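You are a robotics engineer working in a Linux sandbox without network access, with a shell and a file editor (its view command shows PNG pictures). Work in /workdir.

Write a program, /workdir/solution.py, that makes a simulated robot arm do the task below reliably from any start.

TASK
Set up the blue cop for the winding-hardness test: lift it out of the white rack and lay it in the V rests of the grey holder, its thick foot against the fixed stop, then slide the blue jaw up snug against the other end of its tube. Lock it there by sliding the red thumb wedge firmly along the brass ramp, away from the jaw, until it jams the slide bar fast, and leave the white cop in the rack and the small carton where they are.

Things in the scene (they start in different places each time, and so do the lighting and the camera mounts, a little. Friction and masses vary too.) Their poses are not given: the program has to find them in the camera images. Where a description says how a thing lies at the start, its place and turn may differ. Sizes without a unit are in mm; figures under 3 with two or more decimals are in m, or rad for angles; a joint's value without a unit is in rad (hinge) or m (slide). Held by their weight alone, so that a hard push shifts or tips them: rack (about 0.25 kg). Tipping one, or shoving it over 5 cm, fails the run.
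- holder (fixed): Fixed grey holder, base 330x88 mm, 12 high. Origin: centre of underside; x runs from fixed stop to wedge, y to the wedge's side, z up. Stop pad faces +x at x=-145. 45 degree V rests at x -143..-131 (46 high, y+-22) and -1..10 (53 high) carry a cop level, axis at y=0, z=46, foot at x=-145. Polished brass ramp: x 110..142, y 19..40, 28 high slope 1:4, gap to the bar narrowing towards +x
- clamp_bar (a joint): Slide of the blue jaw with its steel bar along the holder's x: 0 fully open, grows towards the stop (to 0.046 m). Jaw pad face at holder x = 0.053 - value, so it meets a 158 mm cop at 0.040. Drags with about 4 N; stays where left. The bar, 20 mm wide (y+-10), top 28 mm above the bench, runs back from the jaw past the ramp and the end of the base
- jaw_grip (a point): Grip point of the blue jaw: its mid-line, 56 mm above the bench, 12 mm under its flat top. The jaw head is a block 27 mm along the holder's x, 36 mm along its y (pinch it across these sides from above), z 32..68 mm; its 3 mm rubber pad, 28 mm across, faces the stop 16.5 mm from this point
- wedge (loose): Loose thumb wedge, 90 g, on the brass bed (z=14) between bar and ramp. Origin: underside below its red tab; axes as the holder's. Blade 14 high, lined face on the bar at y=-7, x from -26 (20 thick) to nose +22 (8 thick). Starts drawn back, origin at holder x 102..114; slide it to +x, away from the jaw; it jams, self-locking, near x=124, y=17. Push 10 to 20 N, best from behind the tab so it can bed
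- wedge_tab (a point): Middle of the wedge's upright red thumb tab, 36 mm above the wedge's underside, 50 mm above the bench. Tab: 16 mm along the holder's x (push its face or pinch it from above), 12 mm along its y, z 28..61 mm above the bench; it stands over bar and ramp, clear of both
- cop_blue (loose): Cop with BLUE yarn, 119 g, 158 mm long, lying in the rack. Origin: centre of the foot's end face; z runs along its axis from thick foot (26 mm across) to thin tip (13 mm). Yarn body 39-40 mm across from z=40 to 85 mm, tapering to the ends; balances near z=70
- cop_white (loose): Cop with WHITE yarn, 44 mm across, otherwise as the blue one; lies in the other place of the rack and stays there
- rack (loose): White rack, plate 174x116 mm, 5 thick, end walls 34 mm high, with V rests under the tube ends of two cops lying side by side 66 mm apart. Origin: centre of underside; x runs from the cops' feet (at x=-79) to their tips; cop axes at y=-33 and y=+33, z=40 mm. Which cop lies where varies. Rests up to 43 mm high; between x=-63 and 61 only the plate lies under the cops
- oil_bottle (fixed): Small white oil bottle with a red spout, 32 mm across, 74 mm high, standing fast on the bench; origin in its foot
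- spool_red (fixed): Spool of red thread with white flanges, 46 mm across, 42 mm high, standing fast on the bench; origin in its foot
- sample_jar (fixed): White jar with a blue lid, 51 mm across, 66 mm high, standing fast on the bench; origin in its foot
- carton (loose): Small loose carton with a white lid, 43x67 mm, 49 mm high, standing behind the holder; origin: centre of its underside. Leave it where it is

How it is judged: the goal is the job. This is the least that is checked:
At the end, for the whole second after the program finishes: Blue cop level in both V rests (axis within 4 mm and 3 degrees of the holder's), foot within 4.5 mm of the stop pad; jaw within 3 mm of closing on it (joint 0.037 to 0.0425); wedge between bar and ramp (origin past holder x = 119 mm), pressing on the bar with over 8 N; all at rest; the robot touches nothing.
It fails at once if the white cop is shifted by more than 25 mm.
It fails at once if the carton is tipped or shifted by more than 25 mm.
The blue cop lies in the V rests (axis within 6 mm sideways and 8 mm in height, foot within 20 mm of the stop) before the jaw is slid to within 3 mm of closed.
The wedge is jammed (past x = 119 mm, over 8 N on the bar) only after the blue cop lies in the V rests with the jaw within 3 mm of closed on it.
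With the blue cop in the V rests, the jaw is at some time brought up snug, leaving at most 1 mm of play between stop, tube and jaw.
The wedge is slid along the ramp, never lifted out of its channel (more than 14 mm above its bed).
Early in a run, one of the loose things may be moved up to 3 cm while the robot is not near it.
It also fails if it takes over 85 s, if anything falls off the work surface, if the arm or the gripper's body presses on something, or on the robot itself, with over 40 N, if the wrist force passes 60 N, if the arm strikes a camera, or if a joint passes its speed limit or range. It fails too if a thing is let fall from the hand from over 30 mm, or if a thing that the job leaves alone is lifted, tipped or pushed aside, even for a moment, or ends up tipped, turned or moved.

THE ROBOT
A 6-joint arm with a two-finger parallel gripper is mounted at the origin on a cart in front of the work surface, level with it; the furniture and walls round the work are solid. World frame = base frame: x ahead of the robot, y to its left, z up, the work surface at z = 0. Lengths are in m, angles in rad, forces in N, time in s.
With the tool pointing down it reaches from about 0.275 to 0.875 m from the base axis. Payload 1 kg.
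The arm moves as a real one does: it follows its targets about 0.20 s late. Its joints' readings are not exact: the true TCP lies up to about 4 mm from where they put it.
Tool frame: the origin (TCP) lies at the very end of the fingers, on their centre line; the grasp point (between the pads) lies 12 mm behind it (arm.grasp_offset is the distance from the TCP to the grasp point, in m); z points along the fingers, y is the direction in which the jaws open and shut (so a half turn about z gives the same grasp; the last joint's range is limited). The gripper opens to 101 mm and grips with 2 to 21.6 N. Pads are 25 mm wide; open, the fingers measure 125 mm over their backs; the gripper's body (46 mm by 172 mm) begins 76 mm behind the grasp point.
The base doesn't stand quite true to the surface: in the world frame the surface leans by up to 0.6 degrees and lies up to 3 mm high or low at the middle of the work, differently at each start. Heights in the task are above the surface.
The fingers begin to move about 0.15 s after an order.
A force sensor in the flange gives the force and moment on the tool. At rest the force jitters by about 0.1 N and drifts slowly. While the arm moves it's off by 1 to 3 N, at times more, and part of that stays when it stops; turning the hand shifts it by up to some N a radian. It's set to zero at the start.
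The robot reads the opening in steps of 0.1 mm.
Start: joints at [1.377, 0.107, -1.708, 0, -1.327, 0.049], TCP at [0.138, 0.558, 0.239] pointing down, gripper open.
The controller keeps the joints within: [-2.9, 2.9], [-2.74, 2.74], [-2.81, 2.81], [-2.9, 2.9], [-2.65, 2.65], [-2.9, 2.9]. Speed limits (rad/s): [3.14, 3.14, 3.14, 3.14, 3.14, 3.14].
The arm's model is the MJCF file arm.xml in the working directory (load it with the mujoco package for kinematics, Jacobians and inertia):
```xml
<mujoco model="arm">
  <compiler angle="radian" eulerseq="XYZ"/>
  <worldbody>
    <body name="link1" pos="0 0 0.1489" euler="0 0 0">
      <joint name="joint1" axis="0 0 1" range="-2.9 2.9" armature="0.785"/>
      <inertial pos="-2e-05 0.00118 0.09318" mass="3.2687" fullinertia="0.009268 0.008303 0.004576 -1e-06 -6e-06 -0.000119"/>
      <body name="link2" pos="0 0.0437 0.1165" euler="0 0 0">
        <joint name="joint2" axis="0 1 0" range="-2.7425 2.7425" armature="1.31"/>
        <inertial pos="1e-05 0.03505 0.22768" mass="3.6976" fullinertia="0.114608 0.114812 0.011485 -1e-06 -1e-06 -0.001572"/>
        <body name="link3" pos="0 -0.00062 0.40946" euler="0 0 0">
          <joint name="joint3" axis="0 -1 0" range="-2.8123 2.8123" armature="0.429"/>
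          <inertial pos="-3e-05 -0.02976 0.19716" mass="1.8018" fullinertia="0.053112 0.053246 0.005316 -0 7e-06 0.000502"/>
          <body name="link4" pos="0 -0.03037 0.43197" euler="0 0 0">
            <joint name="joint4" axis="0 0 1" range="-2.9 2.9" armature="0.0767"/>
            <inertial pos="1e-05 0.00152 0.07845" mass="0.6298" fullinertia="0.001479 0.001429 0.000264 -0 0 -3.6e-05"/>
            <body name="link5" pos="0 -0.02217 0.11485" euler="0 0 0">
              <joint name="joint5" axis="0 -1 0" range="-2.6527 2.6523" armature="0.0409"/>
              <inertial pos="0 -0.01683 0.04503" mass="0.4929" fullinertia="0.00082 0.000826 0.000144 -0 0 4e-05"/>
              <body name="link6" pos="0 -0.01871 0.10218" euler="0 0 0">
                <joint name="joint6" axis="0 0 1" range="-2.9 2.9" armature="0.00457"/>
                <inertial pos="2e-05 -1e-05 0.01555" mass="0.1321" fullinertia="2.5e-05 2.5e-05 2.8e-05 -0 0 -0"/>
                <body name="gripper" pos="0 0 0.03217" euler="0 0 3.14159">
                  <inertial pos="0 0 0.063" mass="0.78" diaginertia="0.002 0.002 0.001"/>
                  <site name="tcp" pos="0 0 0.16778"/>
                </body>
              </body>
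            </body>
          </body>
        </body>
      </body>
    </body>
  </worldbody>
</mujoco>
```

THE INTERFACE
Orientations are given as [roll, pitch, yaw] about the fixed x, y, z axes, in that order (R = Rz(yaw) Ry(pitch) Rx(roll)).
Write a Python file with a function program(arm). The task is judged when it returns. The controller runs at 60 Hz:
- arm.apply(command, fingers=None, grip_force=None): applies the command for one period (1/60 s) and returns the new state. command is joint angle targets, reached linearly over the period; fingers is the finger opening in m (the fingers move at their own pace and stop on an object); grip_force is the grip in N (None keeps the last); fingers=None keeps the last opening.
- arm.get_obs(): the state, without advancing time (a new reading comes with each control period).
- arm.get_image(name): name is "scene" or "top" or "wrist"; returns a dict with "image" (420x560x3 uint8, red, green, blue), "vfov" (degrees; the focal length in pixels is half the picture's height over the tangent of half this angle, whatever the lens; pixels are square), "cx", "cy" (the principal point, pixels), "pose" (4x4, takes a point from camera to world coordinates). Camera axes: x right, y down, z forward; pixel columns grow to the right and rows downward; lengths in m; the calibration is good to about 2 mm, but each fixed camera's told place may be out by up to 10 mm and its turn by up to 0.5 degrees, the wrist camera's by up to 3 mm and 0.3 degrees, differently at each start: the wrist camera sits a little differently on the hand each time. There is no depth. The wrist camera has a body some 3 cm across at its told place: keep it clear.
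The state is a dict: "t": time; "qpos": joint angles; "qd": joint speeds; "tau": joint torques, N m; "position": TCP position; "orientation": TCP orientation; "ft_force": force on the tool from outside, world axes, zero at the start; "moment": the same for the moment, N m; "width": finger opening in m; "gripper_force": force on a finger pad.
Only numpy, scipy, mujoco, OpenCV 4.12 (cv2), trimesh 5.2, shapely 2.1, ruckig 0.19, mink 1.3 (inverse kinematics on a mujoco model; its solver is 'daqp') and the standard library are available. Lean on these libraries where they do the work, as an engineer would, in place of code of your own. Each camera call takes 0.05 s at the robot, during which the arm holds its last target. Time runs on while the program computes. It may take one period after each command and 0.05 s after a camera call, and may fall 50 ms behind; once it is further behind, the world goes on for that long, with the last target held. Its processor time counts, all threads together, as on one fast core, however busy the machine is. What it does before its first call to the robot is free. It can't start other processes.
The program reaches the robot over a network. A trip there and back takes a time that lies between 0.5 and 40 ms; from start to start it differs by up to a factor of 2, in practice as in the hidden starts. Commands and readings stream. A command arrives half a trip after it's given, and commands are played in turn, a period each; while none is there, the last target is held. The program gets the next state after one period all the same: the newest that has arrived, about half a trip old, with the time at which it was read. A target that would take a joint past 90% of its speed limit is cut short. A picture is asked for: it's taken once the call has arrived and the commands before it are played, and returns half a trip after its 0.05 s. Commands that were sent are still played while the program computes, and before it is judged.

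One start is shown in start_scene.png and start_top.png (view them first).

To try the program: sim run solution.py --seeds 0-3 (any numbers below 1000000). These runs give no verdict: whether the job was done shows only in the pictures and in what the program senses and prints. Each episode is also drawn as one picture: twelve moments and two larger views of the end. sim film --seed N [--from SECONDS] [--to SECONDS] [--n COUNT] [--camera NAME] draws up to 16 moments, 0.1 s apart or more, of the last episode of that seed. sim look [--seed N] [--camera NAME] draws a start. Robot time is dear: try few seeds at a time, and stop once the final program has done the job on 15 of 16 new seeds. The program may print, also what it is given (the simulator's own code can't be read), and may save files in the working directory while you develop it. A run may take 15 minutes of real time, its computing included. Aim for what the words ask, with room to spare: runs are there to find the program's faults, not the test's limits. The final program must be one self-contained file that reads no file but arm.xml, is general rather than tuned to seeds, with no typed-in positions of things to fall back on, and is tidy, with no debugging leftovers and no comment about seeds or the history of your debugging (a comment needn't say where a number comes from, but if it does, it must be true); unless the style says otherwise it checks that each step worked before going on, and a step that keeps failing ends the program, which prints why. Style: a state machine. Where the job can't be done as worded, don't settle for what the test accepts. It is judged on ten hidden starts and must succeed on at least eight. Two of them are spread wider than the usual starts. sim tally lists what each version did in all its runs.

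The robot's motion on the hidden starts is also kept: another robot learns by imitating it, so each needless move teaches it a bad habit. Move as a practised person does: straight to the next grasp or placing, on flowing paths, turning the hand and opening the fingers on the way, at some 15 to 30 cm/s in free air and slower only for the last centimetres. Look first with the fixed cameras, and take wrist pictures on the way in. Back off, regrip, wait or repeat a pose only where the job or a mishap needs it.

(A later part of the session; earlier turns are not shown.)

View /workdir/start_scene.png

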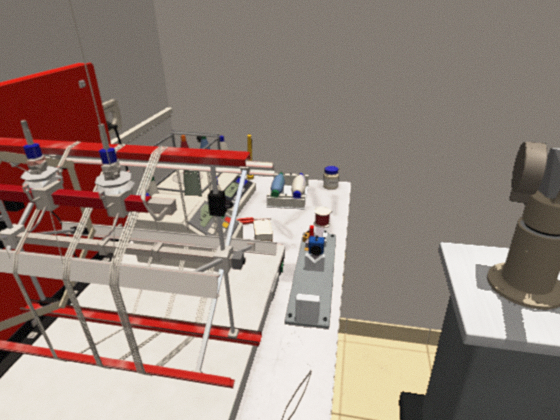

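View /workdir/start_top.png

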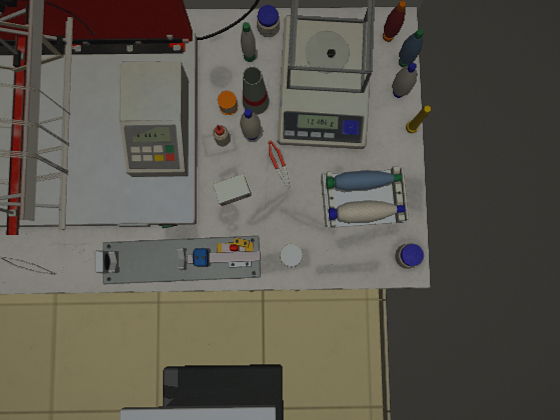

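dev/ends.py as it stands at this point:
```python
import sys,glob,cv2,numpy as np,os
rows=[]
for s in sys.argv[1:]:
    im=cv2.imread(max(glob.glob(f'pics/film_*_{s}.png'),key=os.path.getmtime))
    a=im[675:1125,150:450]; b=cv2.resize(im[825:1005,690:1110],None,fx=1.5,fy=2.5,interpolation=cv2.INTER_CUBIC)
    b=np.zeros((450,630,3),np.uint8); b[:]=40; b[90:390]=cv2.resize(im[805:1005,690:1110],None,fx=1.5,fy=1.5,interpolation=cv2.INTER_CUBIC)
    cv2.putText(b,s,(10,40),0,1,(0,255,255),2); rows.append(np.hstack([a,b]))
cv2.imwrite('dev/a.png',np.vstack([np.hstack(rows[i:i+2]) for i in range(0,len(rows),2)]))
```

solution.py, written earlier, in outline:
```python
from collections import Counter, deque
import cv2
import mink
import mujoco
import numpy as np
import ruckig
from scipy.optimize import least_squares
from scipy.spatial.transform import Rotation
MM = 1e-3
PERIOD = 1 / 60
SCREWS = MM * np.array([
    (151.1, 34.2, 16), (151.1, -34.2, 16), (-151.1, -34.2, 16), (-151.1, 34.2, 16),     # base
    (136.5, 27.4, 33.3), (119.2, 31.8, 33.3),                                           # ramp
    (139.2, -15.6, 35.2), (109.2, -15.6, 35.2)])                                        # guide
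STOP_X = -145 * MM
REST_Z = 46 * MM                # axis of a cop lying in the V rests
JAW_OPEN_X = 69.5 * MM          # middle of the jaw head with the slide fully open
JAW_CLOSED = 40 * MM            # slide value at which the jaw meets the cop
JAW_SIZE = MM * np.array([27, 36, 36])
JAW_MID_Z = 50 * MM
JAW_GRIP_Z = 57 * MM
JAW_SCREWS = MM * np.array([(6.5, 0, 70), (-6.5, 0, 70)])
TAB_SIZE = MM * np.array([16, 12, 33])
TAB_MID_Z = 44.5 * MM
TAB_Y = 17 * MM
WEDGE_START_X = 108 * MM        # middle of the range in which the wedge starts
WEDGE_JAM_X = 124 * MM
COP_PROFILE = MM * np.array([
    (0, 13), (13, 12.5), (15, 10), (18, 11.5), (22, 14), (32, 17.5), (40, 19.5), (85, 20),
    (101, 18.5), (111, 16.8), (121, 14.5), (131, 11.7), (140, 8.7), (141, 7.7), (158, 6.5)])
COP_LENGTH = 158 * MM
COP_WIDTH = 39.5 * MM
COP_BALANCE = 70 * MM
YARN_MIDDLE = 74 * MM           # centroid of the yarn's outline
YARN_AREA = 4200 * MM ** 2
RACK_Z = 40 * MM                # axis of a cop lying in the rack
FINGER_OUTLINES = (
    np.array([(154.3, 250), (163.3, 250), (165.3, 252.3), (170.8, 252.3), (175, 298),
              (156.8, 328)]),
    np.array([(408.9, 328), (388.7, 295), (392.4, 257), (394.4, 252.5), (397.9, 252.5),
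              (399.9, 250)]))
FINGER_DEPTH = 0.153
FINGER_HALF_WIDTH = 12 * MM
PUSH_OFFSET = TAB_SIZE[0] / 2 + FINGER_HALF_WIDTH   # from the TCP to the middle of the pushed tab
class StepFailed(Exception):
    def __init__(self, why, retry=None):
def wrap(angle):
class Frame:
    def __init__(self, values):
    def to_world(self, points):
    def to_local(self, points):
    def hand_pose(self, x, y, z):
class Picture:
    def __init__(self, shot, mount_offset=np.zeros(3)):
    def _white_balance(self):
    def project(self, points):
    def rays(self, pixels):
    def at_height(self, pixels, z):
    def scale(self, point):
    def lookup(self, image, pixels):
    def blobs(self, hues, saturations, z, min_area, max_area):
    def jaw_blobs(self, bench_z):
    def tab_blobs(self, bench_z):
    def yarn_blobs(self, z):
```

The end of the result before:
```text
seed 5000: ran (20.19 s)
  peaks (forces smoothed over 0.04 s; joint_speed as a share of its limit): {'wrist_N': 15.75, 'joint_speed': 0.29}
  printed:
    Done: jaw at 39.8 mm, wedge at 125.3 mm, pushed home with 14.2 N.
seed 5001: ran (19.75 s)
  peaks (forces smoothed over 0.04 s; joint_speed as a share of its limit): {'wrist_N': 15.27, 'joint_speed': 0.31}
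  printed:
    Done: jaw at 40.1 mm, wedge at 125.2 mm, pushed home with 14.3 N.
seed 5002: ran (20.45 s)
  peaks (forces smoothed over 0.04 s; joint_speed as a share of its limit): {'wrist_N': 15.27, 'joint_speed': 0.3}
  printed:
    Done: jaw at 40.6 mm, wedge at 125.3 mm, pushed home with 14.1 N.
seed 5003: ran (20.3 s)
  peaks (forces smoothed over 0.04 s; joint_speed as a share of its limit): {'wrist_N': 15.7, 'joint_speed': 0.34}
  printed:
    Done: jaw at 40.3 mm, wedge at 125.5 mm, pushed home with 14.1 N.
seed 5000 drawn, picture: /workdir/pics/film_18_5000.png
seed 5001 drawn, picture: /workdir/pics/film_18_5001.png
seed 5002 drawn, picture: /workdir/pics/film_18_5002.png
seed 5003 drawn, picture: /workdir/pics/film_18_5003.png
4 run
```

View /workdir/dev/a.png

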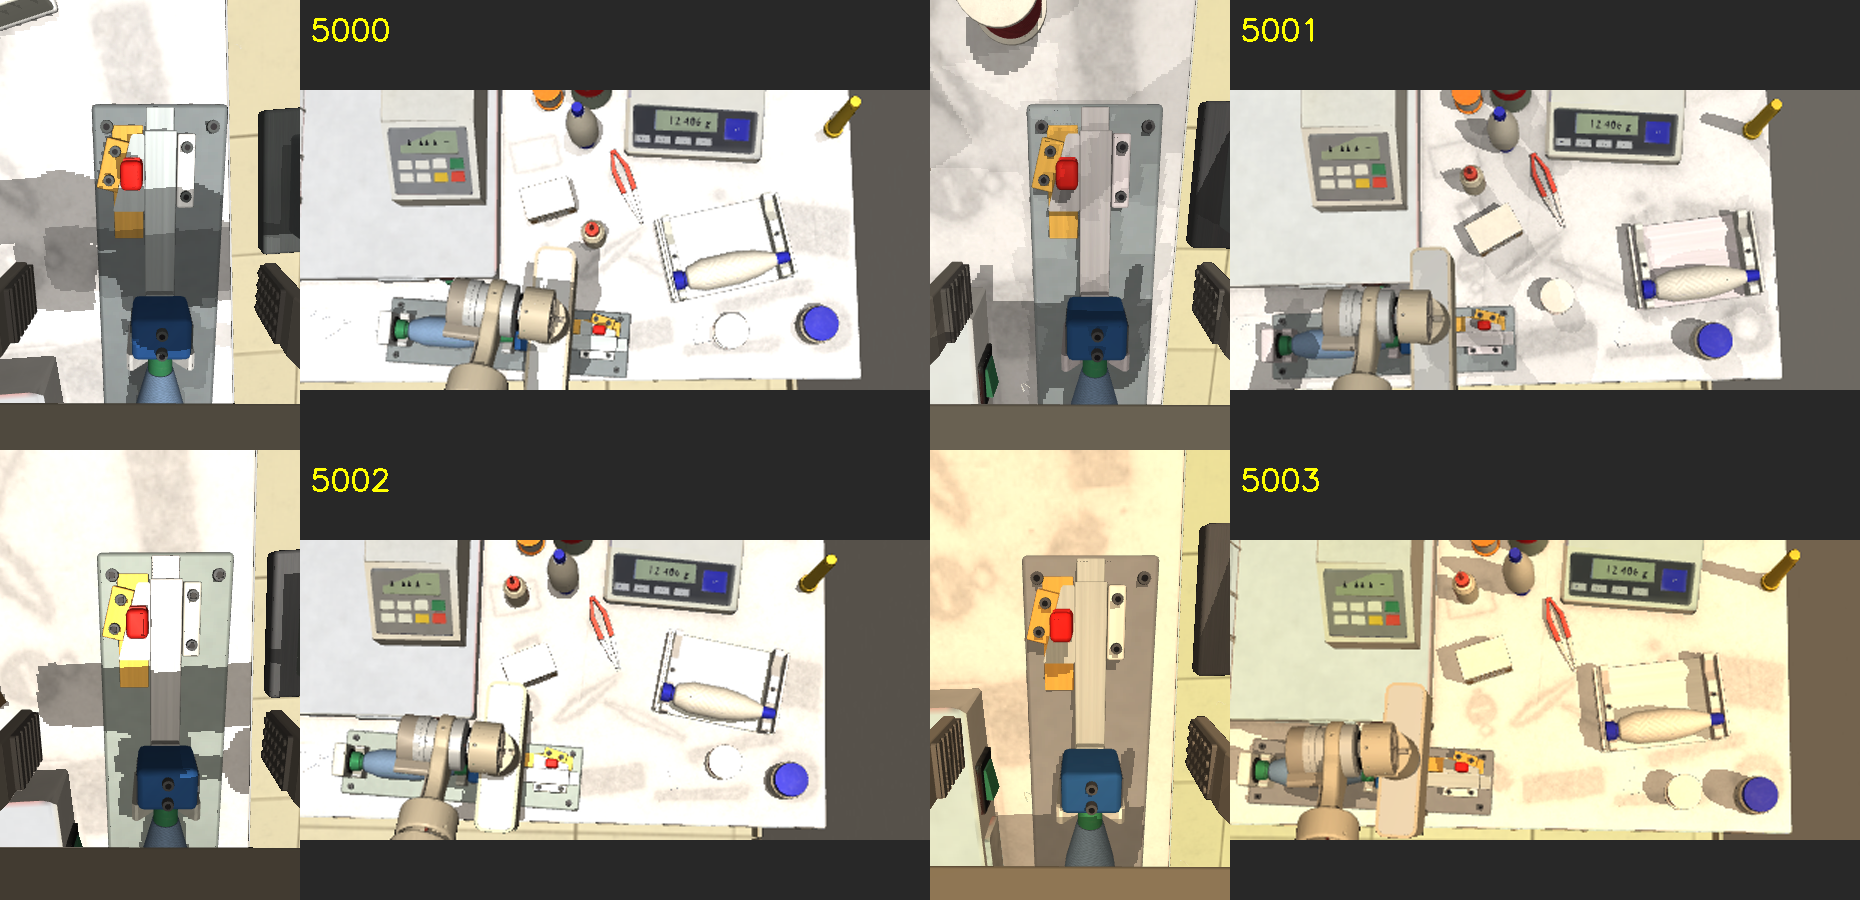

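```bash
cd /workdir; cat > dev/force2.py <<'E'

def program(arm):
    job = Job(arm); job.run(); hand, H = job.hand, job.holder; fw = H.axes[:, 0]
    hand.opening = 0.0
    x = job.tab[0] + PUSH_OFFSET + 4 * MM
    hand.head_for(H.hand_pose(x, 15 * MM, 0.09), 0.15); hand.arrive(2 * MM)
    hand.head_for(H.hand_pose(x, 15 * MM, 0.039), 0.08); hand.arrive(MM)
    for _ in range(20): hand.tick()
    hand.tare(); out = []
    for i in range(420):
        hand.goal[:3] -= fw * 0.004 * PERIOD; hand.tick()
        if i % 12 == 0: out.append((round(job.tcp()[0] * 1e3 - 20, 1), round(hand.force(6) @ fw, 1)))
        if job.tcp()[0] < x - 11 * MM: break
    print([(float(a), float(b)) for a, b in out])
E
cat solution.py dev/force2.py > dev/pullout.py; sim run dev/pullout.py --seeds 2 | grep -v drawn
```

```bash
cd /workdir; sim run solution.py --seeds 5004-5009 | grep -v drawn; python3 dev/ends.py 5004 5005 5006 5007 5008 5009
```

View /workdir/dev/a.png

```text
seed 2: ran (25.09 s)
  peaks (forces smoothed over 0.04 s; joint_speed as a share of its limit): {'wrist_N': 15.82, 'joint_speed': 0.29}
  printed:
    Done: jaw at 40.9 mm, wedge at 125.5 mm, pushed home with 14.1 N.
    [(129.6, 0.0), (129.6, 0.0), (129.0, -0.1), (128.0, -0.0), (127.1, 0.2), (126.2, 0.3), (125.9, 1.4), (125.8, 2.5), (123.2, 0.4), (122.7, 1.0), (122.1, 0.9), (121.5, 0.6), (120.7, 0.7), (119.9, 0.5), (119.1, 0.9)]
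1 run
```

```text
seed 5004: ran (20.61 s)
  peaks (forces smoothed over 0.04 s; joint_speed as a share of its limit): {'wrist_N': 16.67, 'joint_speed': 0.26}
  printed:
    Done: jaw at 40.1 mm, wedge at 125.3 mm, pushed home with 14.1 N.
seed 5005: ran (19.4 s)
  peaks (forces smoothed over 0.04 s; joint_speed as a share of its limit): {'wrist_N': 15.4, 'joint_speed': 0.34}
  printed:
    Done: jaw at 39.8 mm, wedge at 125.4 mm, pushed home with 14.1 N.
seed 5006: ran (19.73 s)
  peaks (forces smoothed over 0.04 s; joint_speed as a share of its limit): {'wrist_N': 15.18, 'joint_speed': 0.34}
  printed:
    Done: jaw at 40.5 mm, wedge at 125.3 mm, pushed home with 14.1 N.
seed 5007: ran (20.42 s)
  peaks (forces smoothed over 0.04 s; joint_speed as a share of its limit): {'wrist_N': 15.81, 'joint_speed': 0.29}
  printed:
    Done: jaw at 39.9 mm, wedge at 125.2 mm, pushed home with 14.2 N.
seed 5008: ran (20.98 s)
  peaks (forces smoothed over 0.04 s; joint_speed as a share of its limit): {'wrist_N': 16.1, 'joint_speed': 0.28}
  printed:
    Done: jaw at 39.9 mm, wedge at 125.3 mm, pushed home with 14.1 N.
seed 5009: ran (20.05 s)
  peaks (forces smoothed over 0.04 s; joint_speed as a share of its limit): {'wrist_N': 15.99, 'joint_speed': 0.29}
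  printed:
    Done: jaw at 39.9 mm, wedge at 125.7 mm, pushed home with 14.1 N.
6 run
```

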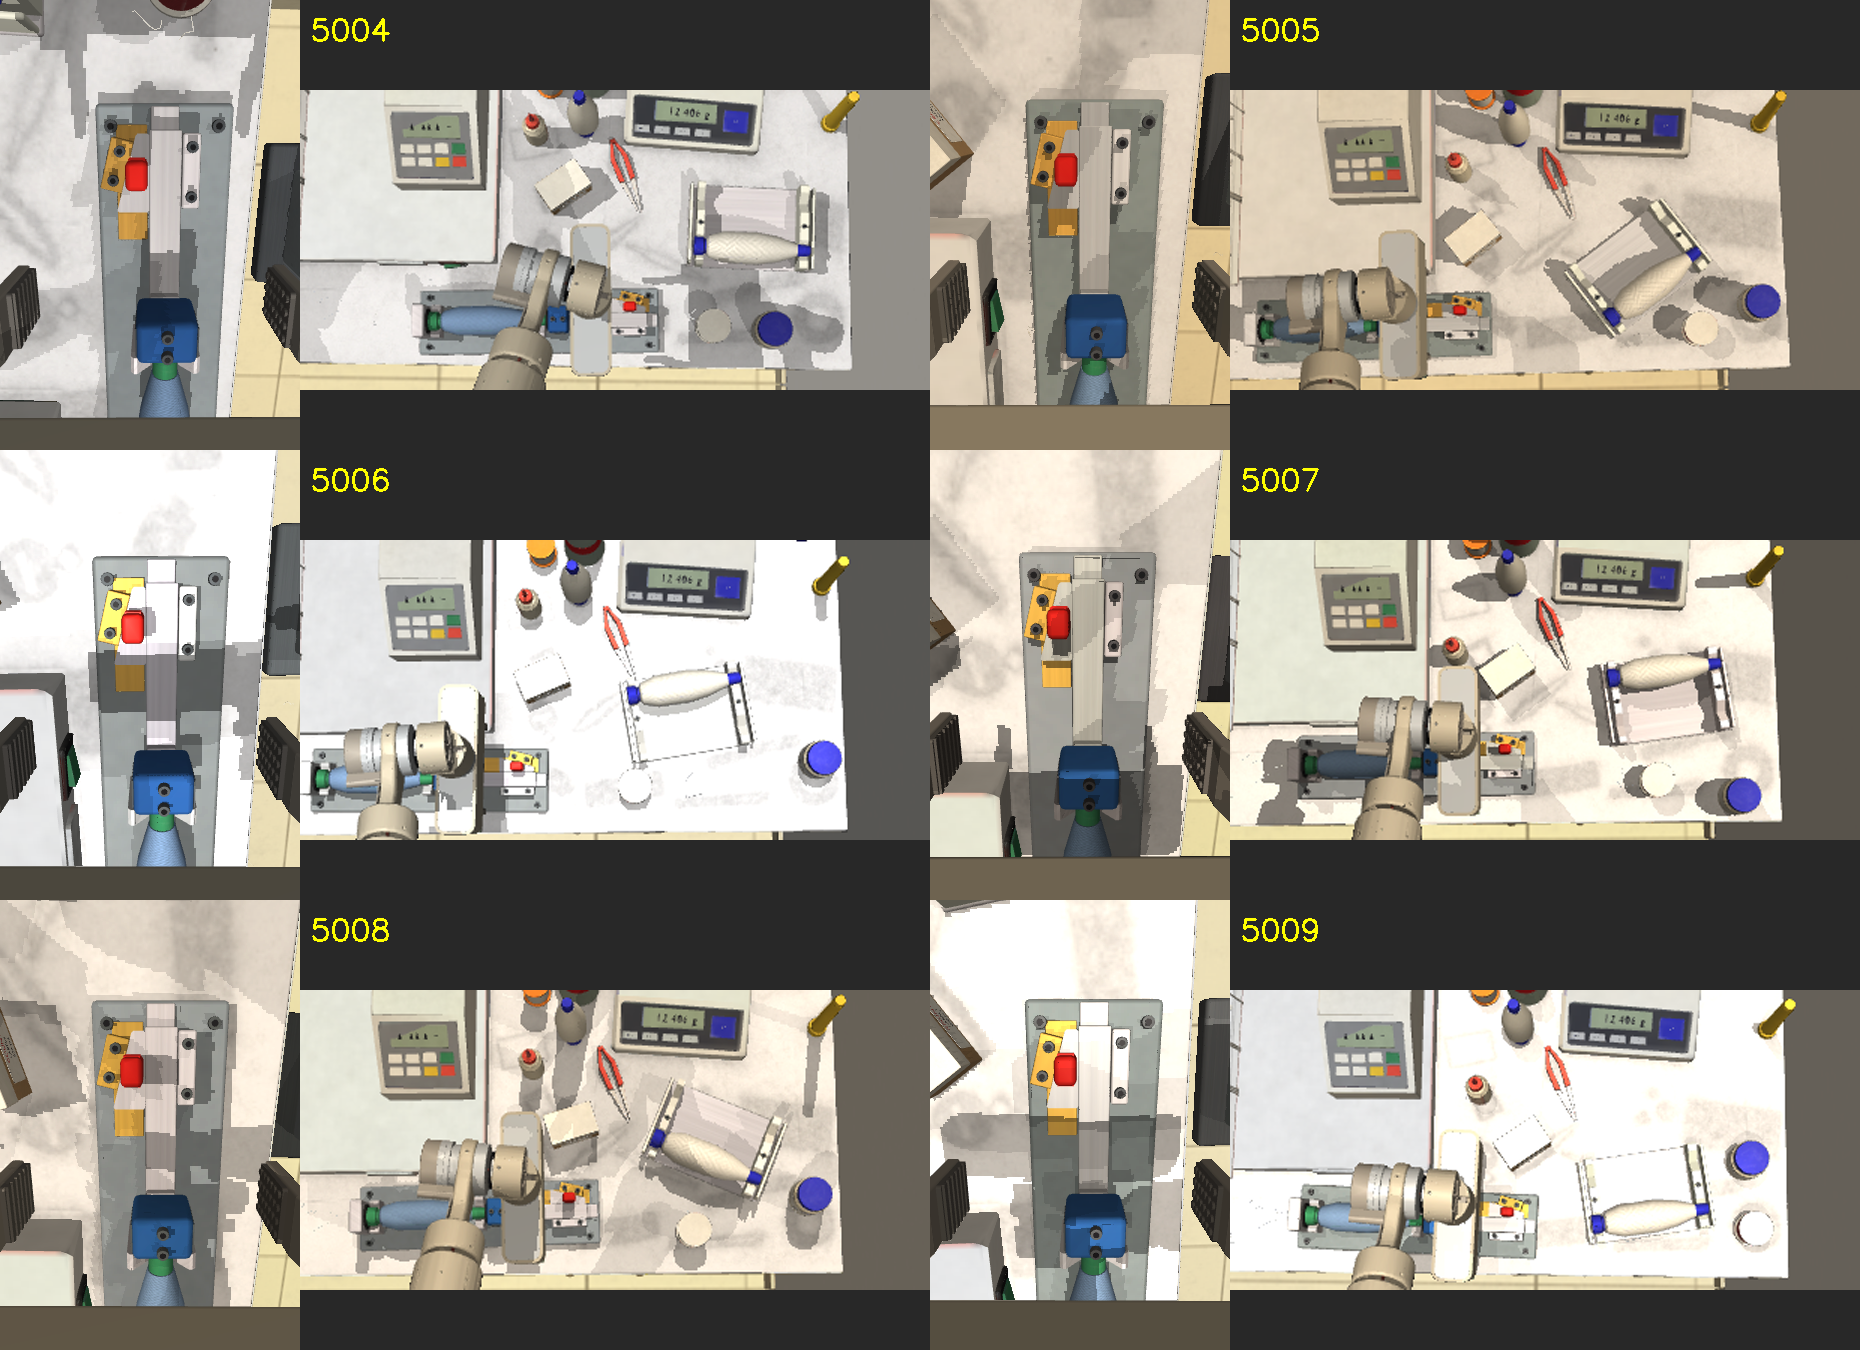

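```bash
cd /workdir; cat > dev/force3.py <<'E'

import pickle
def jam_wedge(self):
    hand, fw = self.hand, self.holder.axes[:, 0]; out = []
    def snap(tag):
        for _ in range(20): hand.tick()
        out.append((tag, hand.force(12) @ self.holder.axes, self.tcp(), self.arm.get_image('wrist')))
    hand.tare()
    hand.head_for(self.holder.hand_pose(WEDGE_JAM_X - PUSH_OFFSET - 4 * MM, TAB_Y, WEDGE_PUSH_Z), 0.035); hand.arrive(MM)
    for f in (1.5, 4, 7, 10, 14):
        hand.press(fw, f, 25 * MM, 0.008); snap(f'push{f}')
    hand.ease_off(fw); hand.shift(-fw * 5 * MM, SLIDE_SPEED); hand.finish(); snap('off')
    for _ in range(150): hand.tick()
    snap('off+3s')
    hand.press(fw, 17, 30 * MM, 0.018); snap('push17')
    hand.ease_off(fw); hand.shift(-fw * 5 * MM, SLIDE_SPEED); hand.finish(); snap('off')
    pickle.dump((out, self.holder.values, self.mount_offset), open('/workdir/dev/logs/bed.pkl', 'wb'))
Job.jam_wedge = jam_wedge
E
cat solution.py dev/force3.py > dev/bedding.py; sim run dev/bedding.py --seeds 34 | grep -v drawn
cat > dev/bed.py <<'E'
import sys,pickle,numpy as np
sys.path.insert(0,'/workdir')
from solution import *
from scipy.ndimage import map_coordinates as mc, gaussian_filter1d as gf
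np.set_printoptions(precision=2,suppress=True,linewidth=190)
out,H,off=pickle.load(open('dev/logs/bed.pkl','rb')); H=Frame(H); ims=[]
def edge(p,h,x0,ys,z,ch):
    xs=x0+np.arange(-4,4,.02); g=np.mean([mc(ch,p.project(h.to_world(np.c_[xs,xs*0+y,xs*0+z]*MM))[:,::-1].T,order=3) for y in ys],0)
    return xs[np.abs(gf(g,12,order=1)).argmax()]
for tag,F,tcp,c in out:
    p=Picture(c,off); h=fit_holder(p,H,FINE_SLACK*2,4); b=p.blueness()
    print(f'{tag:8s} F',F,'tcp %.2f'%(tcp[0]*1e3),'nose %.2f'%edge(p,h,146.5,np.arange(12,16,.5),28,b),'tab top %.2f'%edge(p,h,132,np.arange(13,17,.5),60,b),'bar end %.2f'%edge(p,h,150,np.arange(7.5,9.5,.5),28,p.brightness()))
    ims.append(cv2.resize(c['image'][120:330,220:360,::-1],None,fx=2.6,fy=2.6,interpolation=cv2.INTER_CUBIC))
ims.append(ims[0]*0); cv2.imwrite('dev/b.png',np.vstack([np.hstack(ims[:5]),np.hstack(ims[5:])]))
E
python3 dev/bed.py
```

View /workdir/dev/b.png

```text
seed 34: ran (29.83 s)
  peaks (forces smoothed over 0.04 s; joint_speed as a share of its limit): {'wrist_N': 18.46, 'joint_speed': 0.31}
1 run
push1.5  F [-3.71 -0.76  1.44] tcp 104.21 nose 148.02 tab top 133.64 bar end 148.80
push4    F [-5.49 -1.35  2.3 ] tcp 104.31 nose 148.08 tab top 132.94 bar end 148.82
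push7    F [-7.59 -1.77  3.2 ] tcp 104.49 nose 148.02 tab top 133.70 bar end 148.78
push10   F [-10.35  -2.24   3.78] tcp 104.75 nose 148.26 tab top 132.88 bar end 148.80
push14   F [-14.69  -2.65   5.24] tcp 105.11 nose 148.62 tab top 134.38 bar end 150.70
off      F [0.18 0.47 0.13] tcp 101.95 nose 148.10 tab top 135.72 bar end 148.88
off+3s   F [ 0.25  0.29 -0.06] tcp 100.07 nose 148.00 tab top 133.00 bar end 148.76
push17   F [-18.02  -0.83   4.25] tcp 105.48 nose 149.04 tab top 134.92 bar end 149.14
off      F [ 0.37  0.04 -0.03] tcp 101.65 nose 148.28 tab top 134.64 bar end 148.98
```

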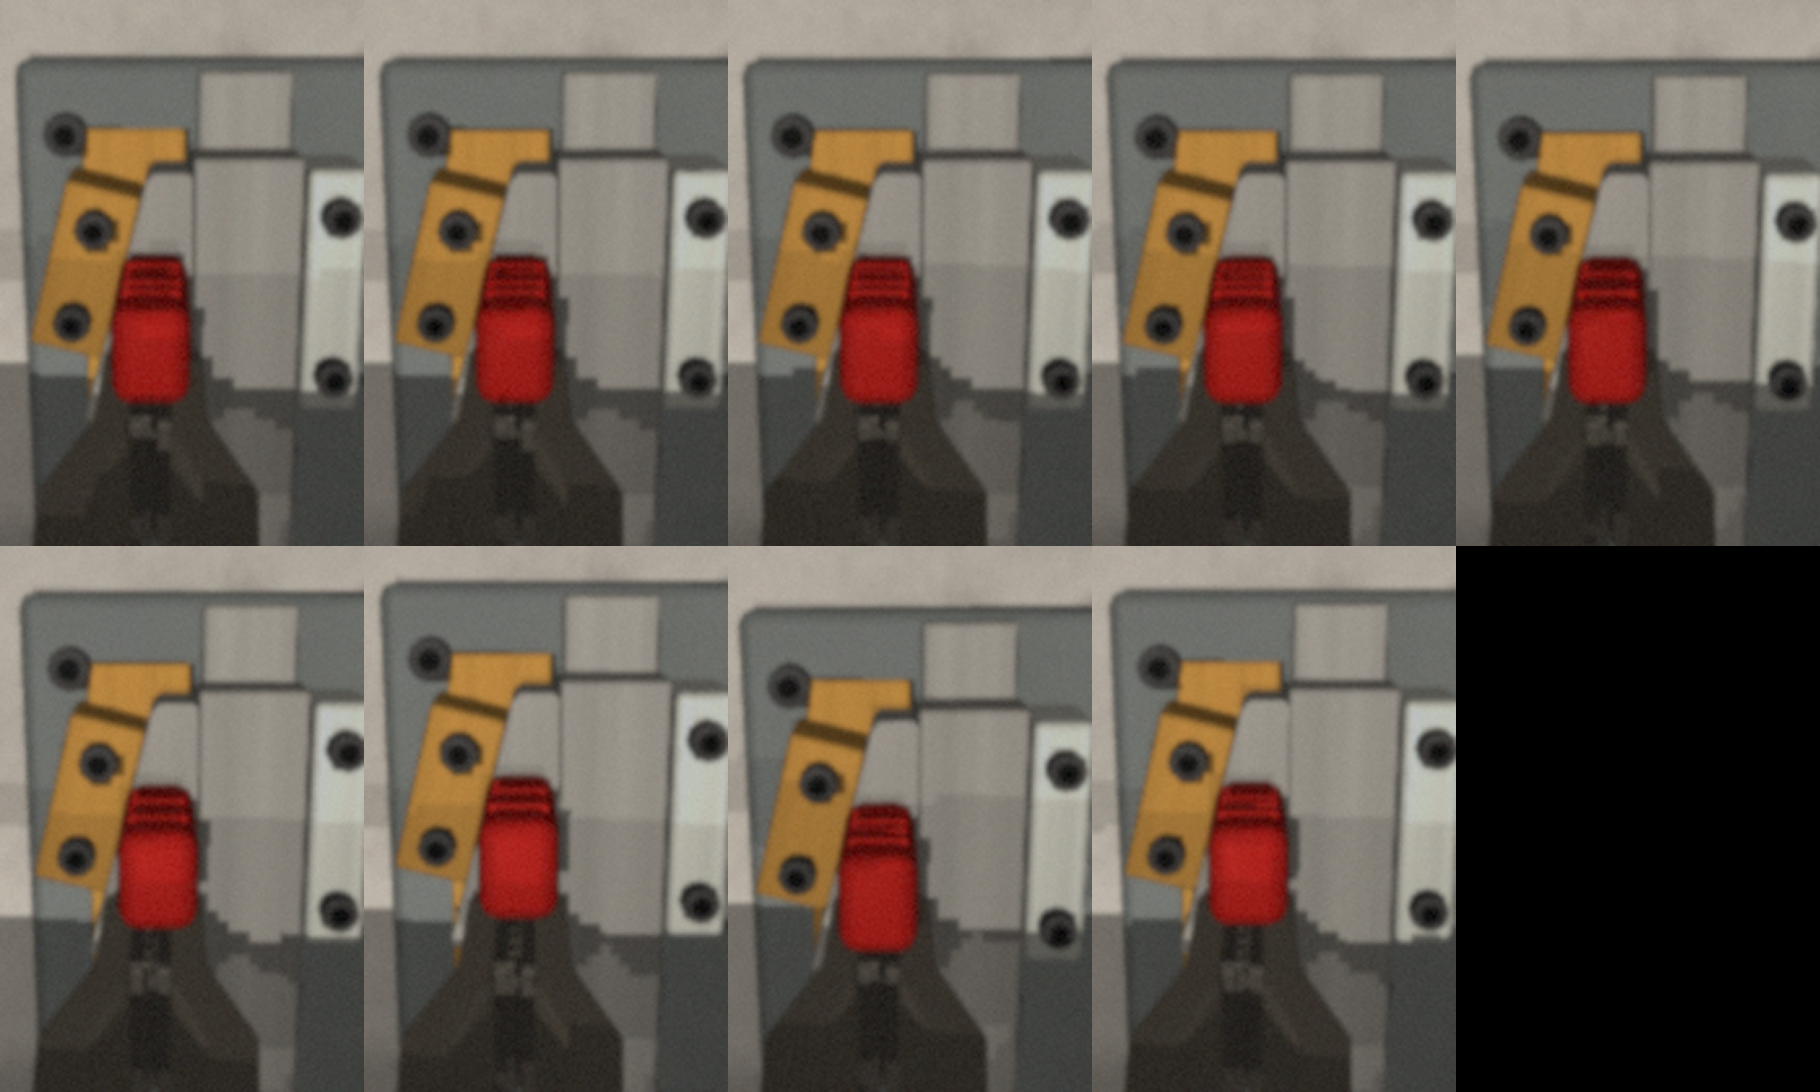

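```bash
cd /workdir; cat > dev/bed.py <<'E'
import sys,pickle,numpy as np
sys.path.insert(0,'/workdir')
from solution import *
from scipy.ndimage import map_coordinates as mc, gaussian_filter1d as gf
np.set_printoptions(precision=2,suppress=True,linewidth=190)
out,H,off=pickle.load(open('dev/logs/bed.pkl','rb')); H=Frame(H)
def edge(p,h,x0,ys,z,ch,w=3):
    xs=x0+np.arange(-w,w,.01); g=np.mean([mc(ch,p.project(h.to_world(np.c_[xs,xs*0+y,xs*0+z]*MM))[:,::-1].T,order=3) for y in ys],0)
    return xs[gf(g,30,order=1).argmin()]
for tag,F,tcp,c in out:
    p=Picture(c,off); h=fit_holder(p,H,FINE_SLACK*2,4); f=c['image'].astype(float); B=f[...,2]; red=(f[...,0]-f[...,1])/(f[...,0]+f[...,1]+10)
    ref=edge(p,h,144,np.arange(-18,-13,.5),30,B)
    print(f'{tag:8s} F {-F[0]:5.1f} guide end {ref:.2f}','nose %.2f'%edge(p,h,146.5,np.arange(12,15.5,.5),28,B),'tab foot %.2f'%edge(p,h,133,np.arange(14,20,.5),28,red),'bar end %.2f'%edge(p,h,148.5,np.arange(-7,7,.5),28,B),'tab back top %.2f'%(-edge(p,h,117,np.arange(14,20,.5),60,-red)*-1))
E
python3 dev/bed.py
```

```text
push1.5  F   3.7 guide end 146.46 nose 146.24 tab foot 130.66 bar end 148.71 tab back top 116.79
push4    F   5.5 guide end 146.46 nose 146.33 tab foot 130.69 bar end 148.75 tab back top 116.90
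push7    F   7.6 guide end 146.48 nose 146.43 tab foot 130.55 bar end 148.77 tab back top 116.93
push10   F  10.4 guide end 146.47 nose 146.55 tab foot 130.72 bar end 148.69 tab back top 117.26
push14   F  14.7 guide end 146.47 nose 146.88 tab foot 131.03 bar end 148.93 tab back top 117.75
off      F  -0.2 guide end 146.46 nose 146.82 tab foot 131.09 bar end 148.80 tab back top 117.65
off+3s   F  -0.2 guide end 146.47 nose 146.81 tab foot 131.00 bar end 148.72 tab back top 117.53
push17   F  18.0 guide end 146.50 nose 147.26 tab foot 131.38 bar end 149.05 tab back top 118.20
off      F  -0.4 guide end 146.46 nose 147.13 tab foot 131.54 bar end 148.88 tab back top 118.08
```

```bash
cd /workdir; sim run solution.py --seeds 5010-5015 | grep -v drawn; python3 dev/ends.py 5010 5011 5012 5013 5014 5015; sim tally
```

View /workdir/dev/a.png

```text
seed 5010: ran (19.61 s)
  peaks (forces smoothed over 0.04 s; joint_speed as a share of its limit): {'wrist_N': 15.59, 'joint_speed': 0.28}
  printed:
    Done: jaw at 39.9 mm, wedge at 125.6 mm, pushed home with 14.1 N.
seed 5011: ran (19.86 s)
  peaks (forces smoothed over 0.04 s; joint_speed as a share of its limit): {'wrist_N': 16.09, 'joint_speed': 0.27}
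  printed:
    Done: jaw at 39.8 mm, wedge at 125.3 mm, pushed home with 14.0 N.
seed 5012: ran (19.56 s)
  peaks (forces smoothed over 0.04 s; joint_speed as a share of its limit): {'wrist_N': 15.83, 'joint_speed': 0.31}
  printed:
    Done: jaw at 40.5 mm, wedge at 125.6 mm, pushed home with 14.1 N.
seed 5013: ran (19.83 s)
  peaks (forces smoothed over 0.04 s; joint_speed as a share of its limit): {'wrist_N': 15.15, 'joint_speed': 0.29}
  printed:
    Done: jaw at 40.0 mm, wedge at 125.3 mm, pushed home with 14.2 N.
seed 5014: ran (19.58 s)
  peaks (forces smoothed over 0.04 s; joint_speed as a share of its limit): {'wrist_N': 15.8, 'joint_speed': 0.28}
  printed:
    Done: jaw at 39.9 mm, wedge at 125.6 mm, pushed home with 14.2 N.
seed 5015: ran (19.87 s)
  peaks (forces smoothed over 0.04 s; joint_speed as a share of its limit): {'wrist_N': 15.92, 'joint_speed': 0.3}
  printed:
    Done: jaw at 40.3 mm, wedge at 125.6 mm, pushed home with 14.2 N.
6 run
version 1, dev/grab.py: 4 runs, on seeds 0-3; peak wrist force 0 N, highest fall 0 mm, largest shift of a thing to be left alone 0 mm
version 2, dev/survey.py: 2 runs, on seeds 1-2; peak wrist force 1 N, highest fall 0 mm, largest shift of a thing to be left alone 0 mm
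version 3, dev/logged.py: 1 runs, on seeds 1; peak wrist force 16 N, highest fall 0 mm, largest shift of a thing to be left alone 0 mm
version 4, dev/logged.py: 2 runs, on seeds 2,34; peak wrist force 16 N, highest fall 0 mm, largest shift of a thing to be left alone 0 mm
version 5, dev/logged.py: 4 runs, on seeds 11,13,18,28; peak wrist force 16 N, highest fall 0 mm, largest shift of a thing to be left alone 0 mm
version 6, dev/forced.py: 1 runs, on seeds 18; peak wrist force 15 N, highest fall 0 mm, largest shift of a thing to be left alone 0 mm
version 7, solution.py as it stands: 16 runs, on seeds 5000-5015; peak wrist force 17 N, highest fall 0 mm, largest shift of a thing to be left alone 0 mm
version 8, dev/pullout.py: 1 runs, on seeds 2; peak wrist force 16 N, highest fall 0 mm, largest shift of a thing to be left alone 0 mm
version 9, dev/bedding.py: 1 runs, on seeds 34; peak wrist force 18 N, highest fall 0 mm, largest shift of a thing to be left alone 0 mm
```

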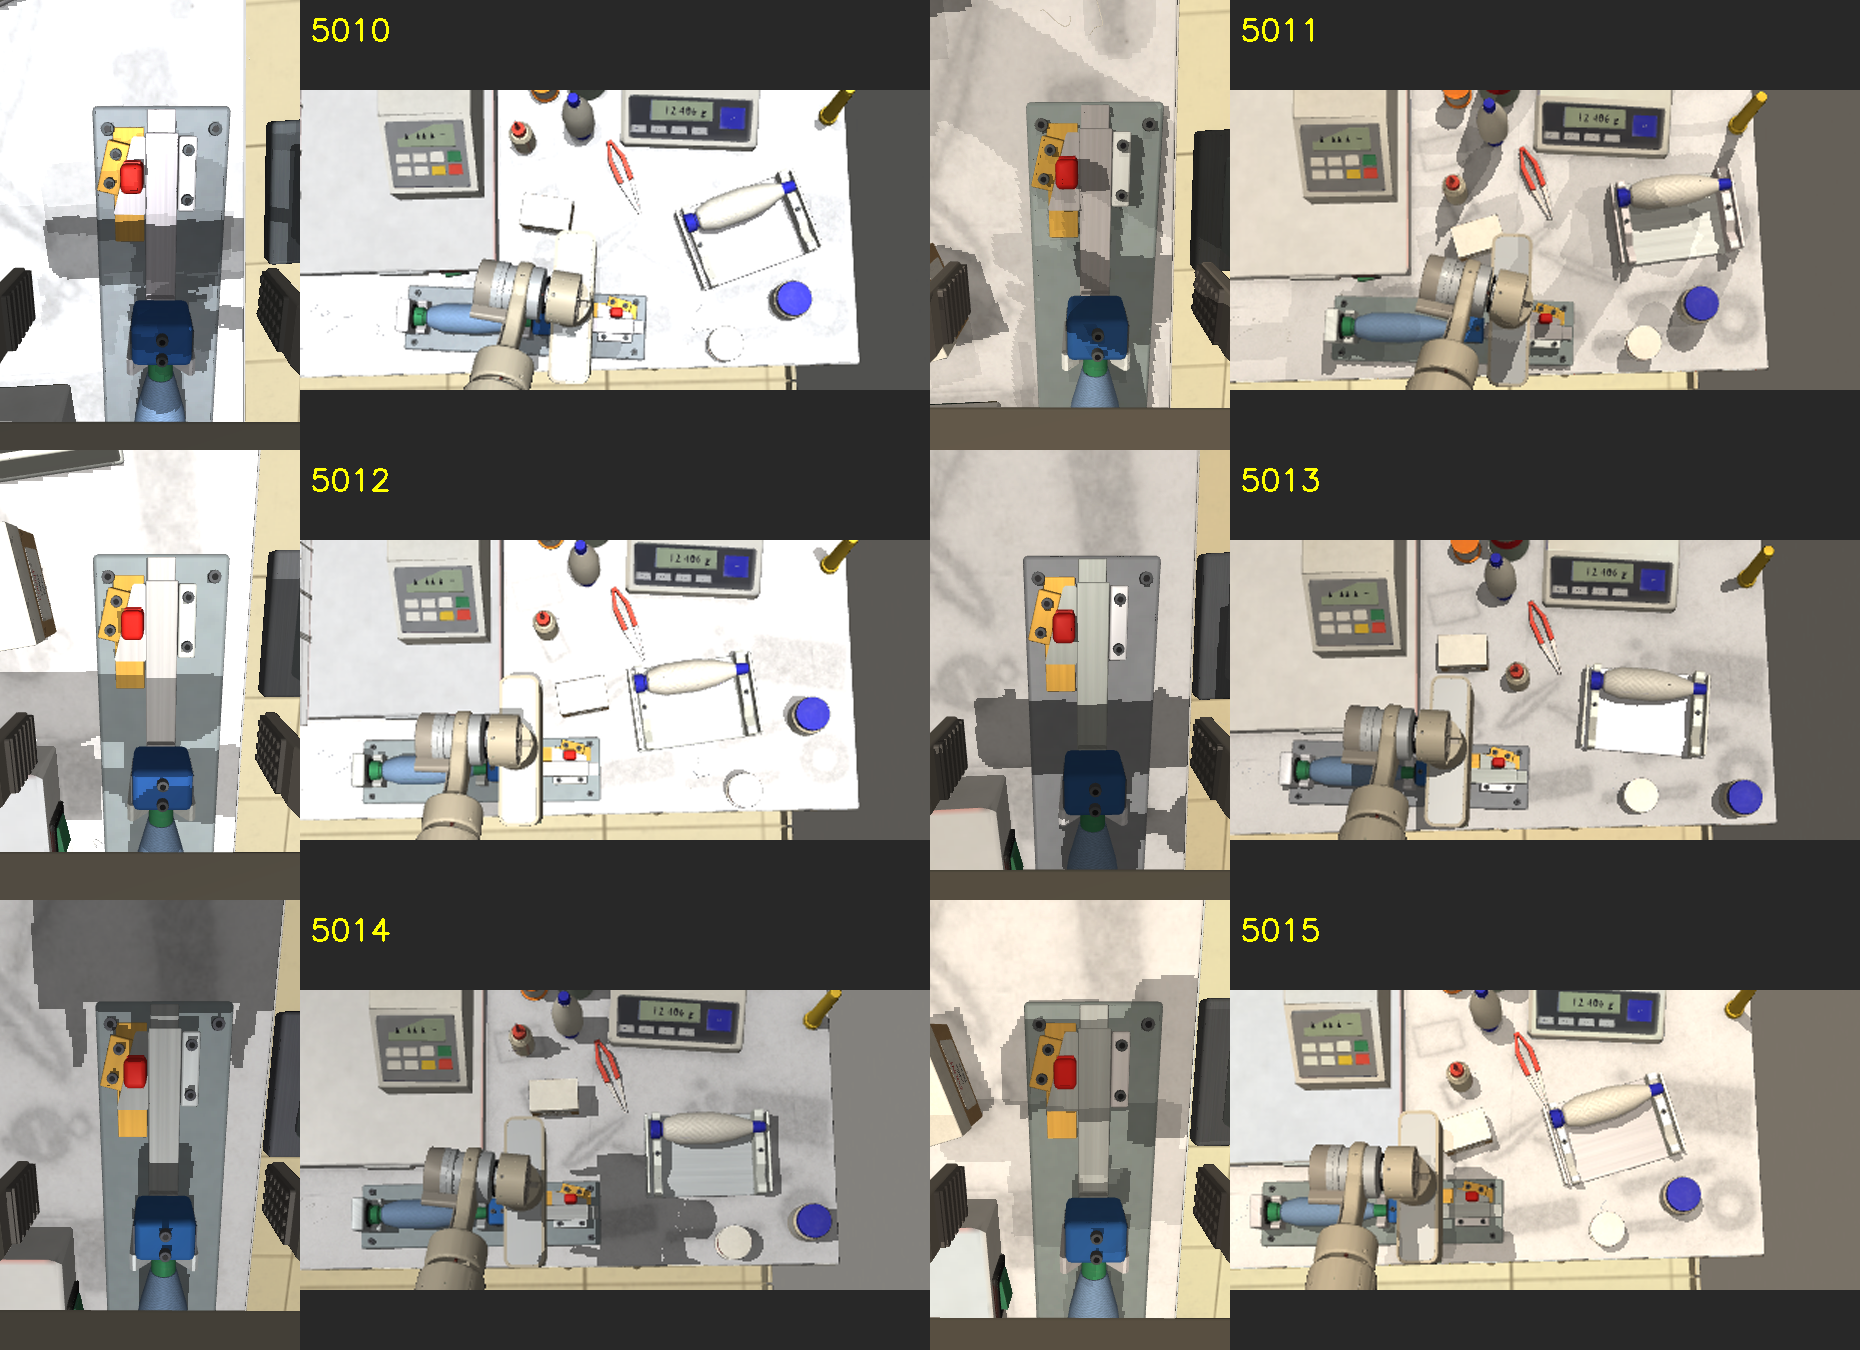

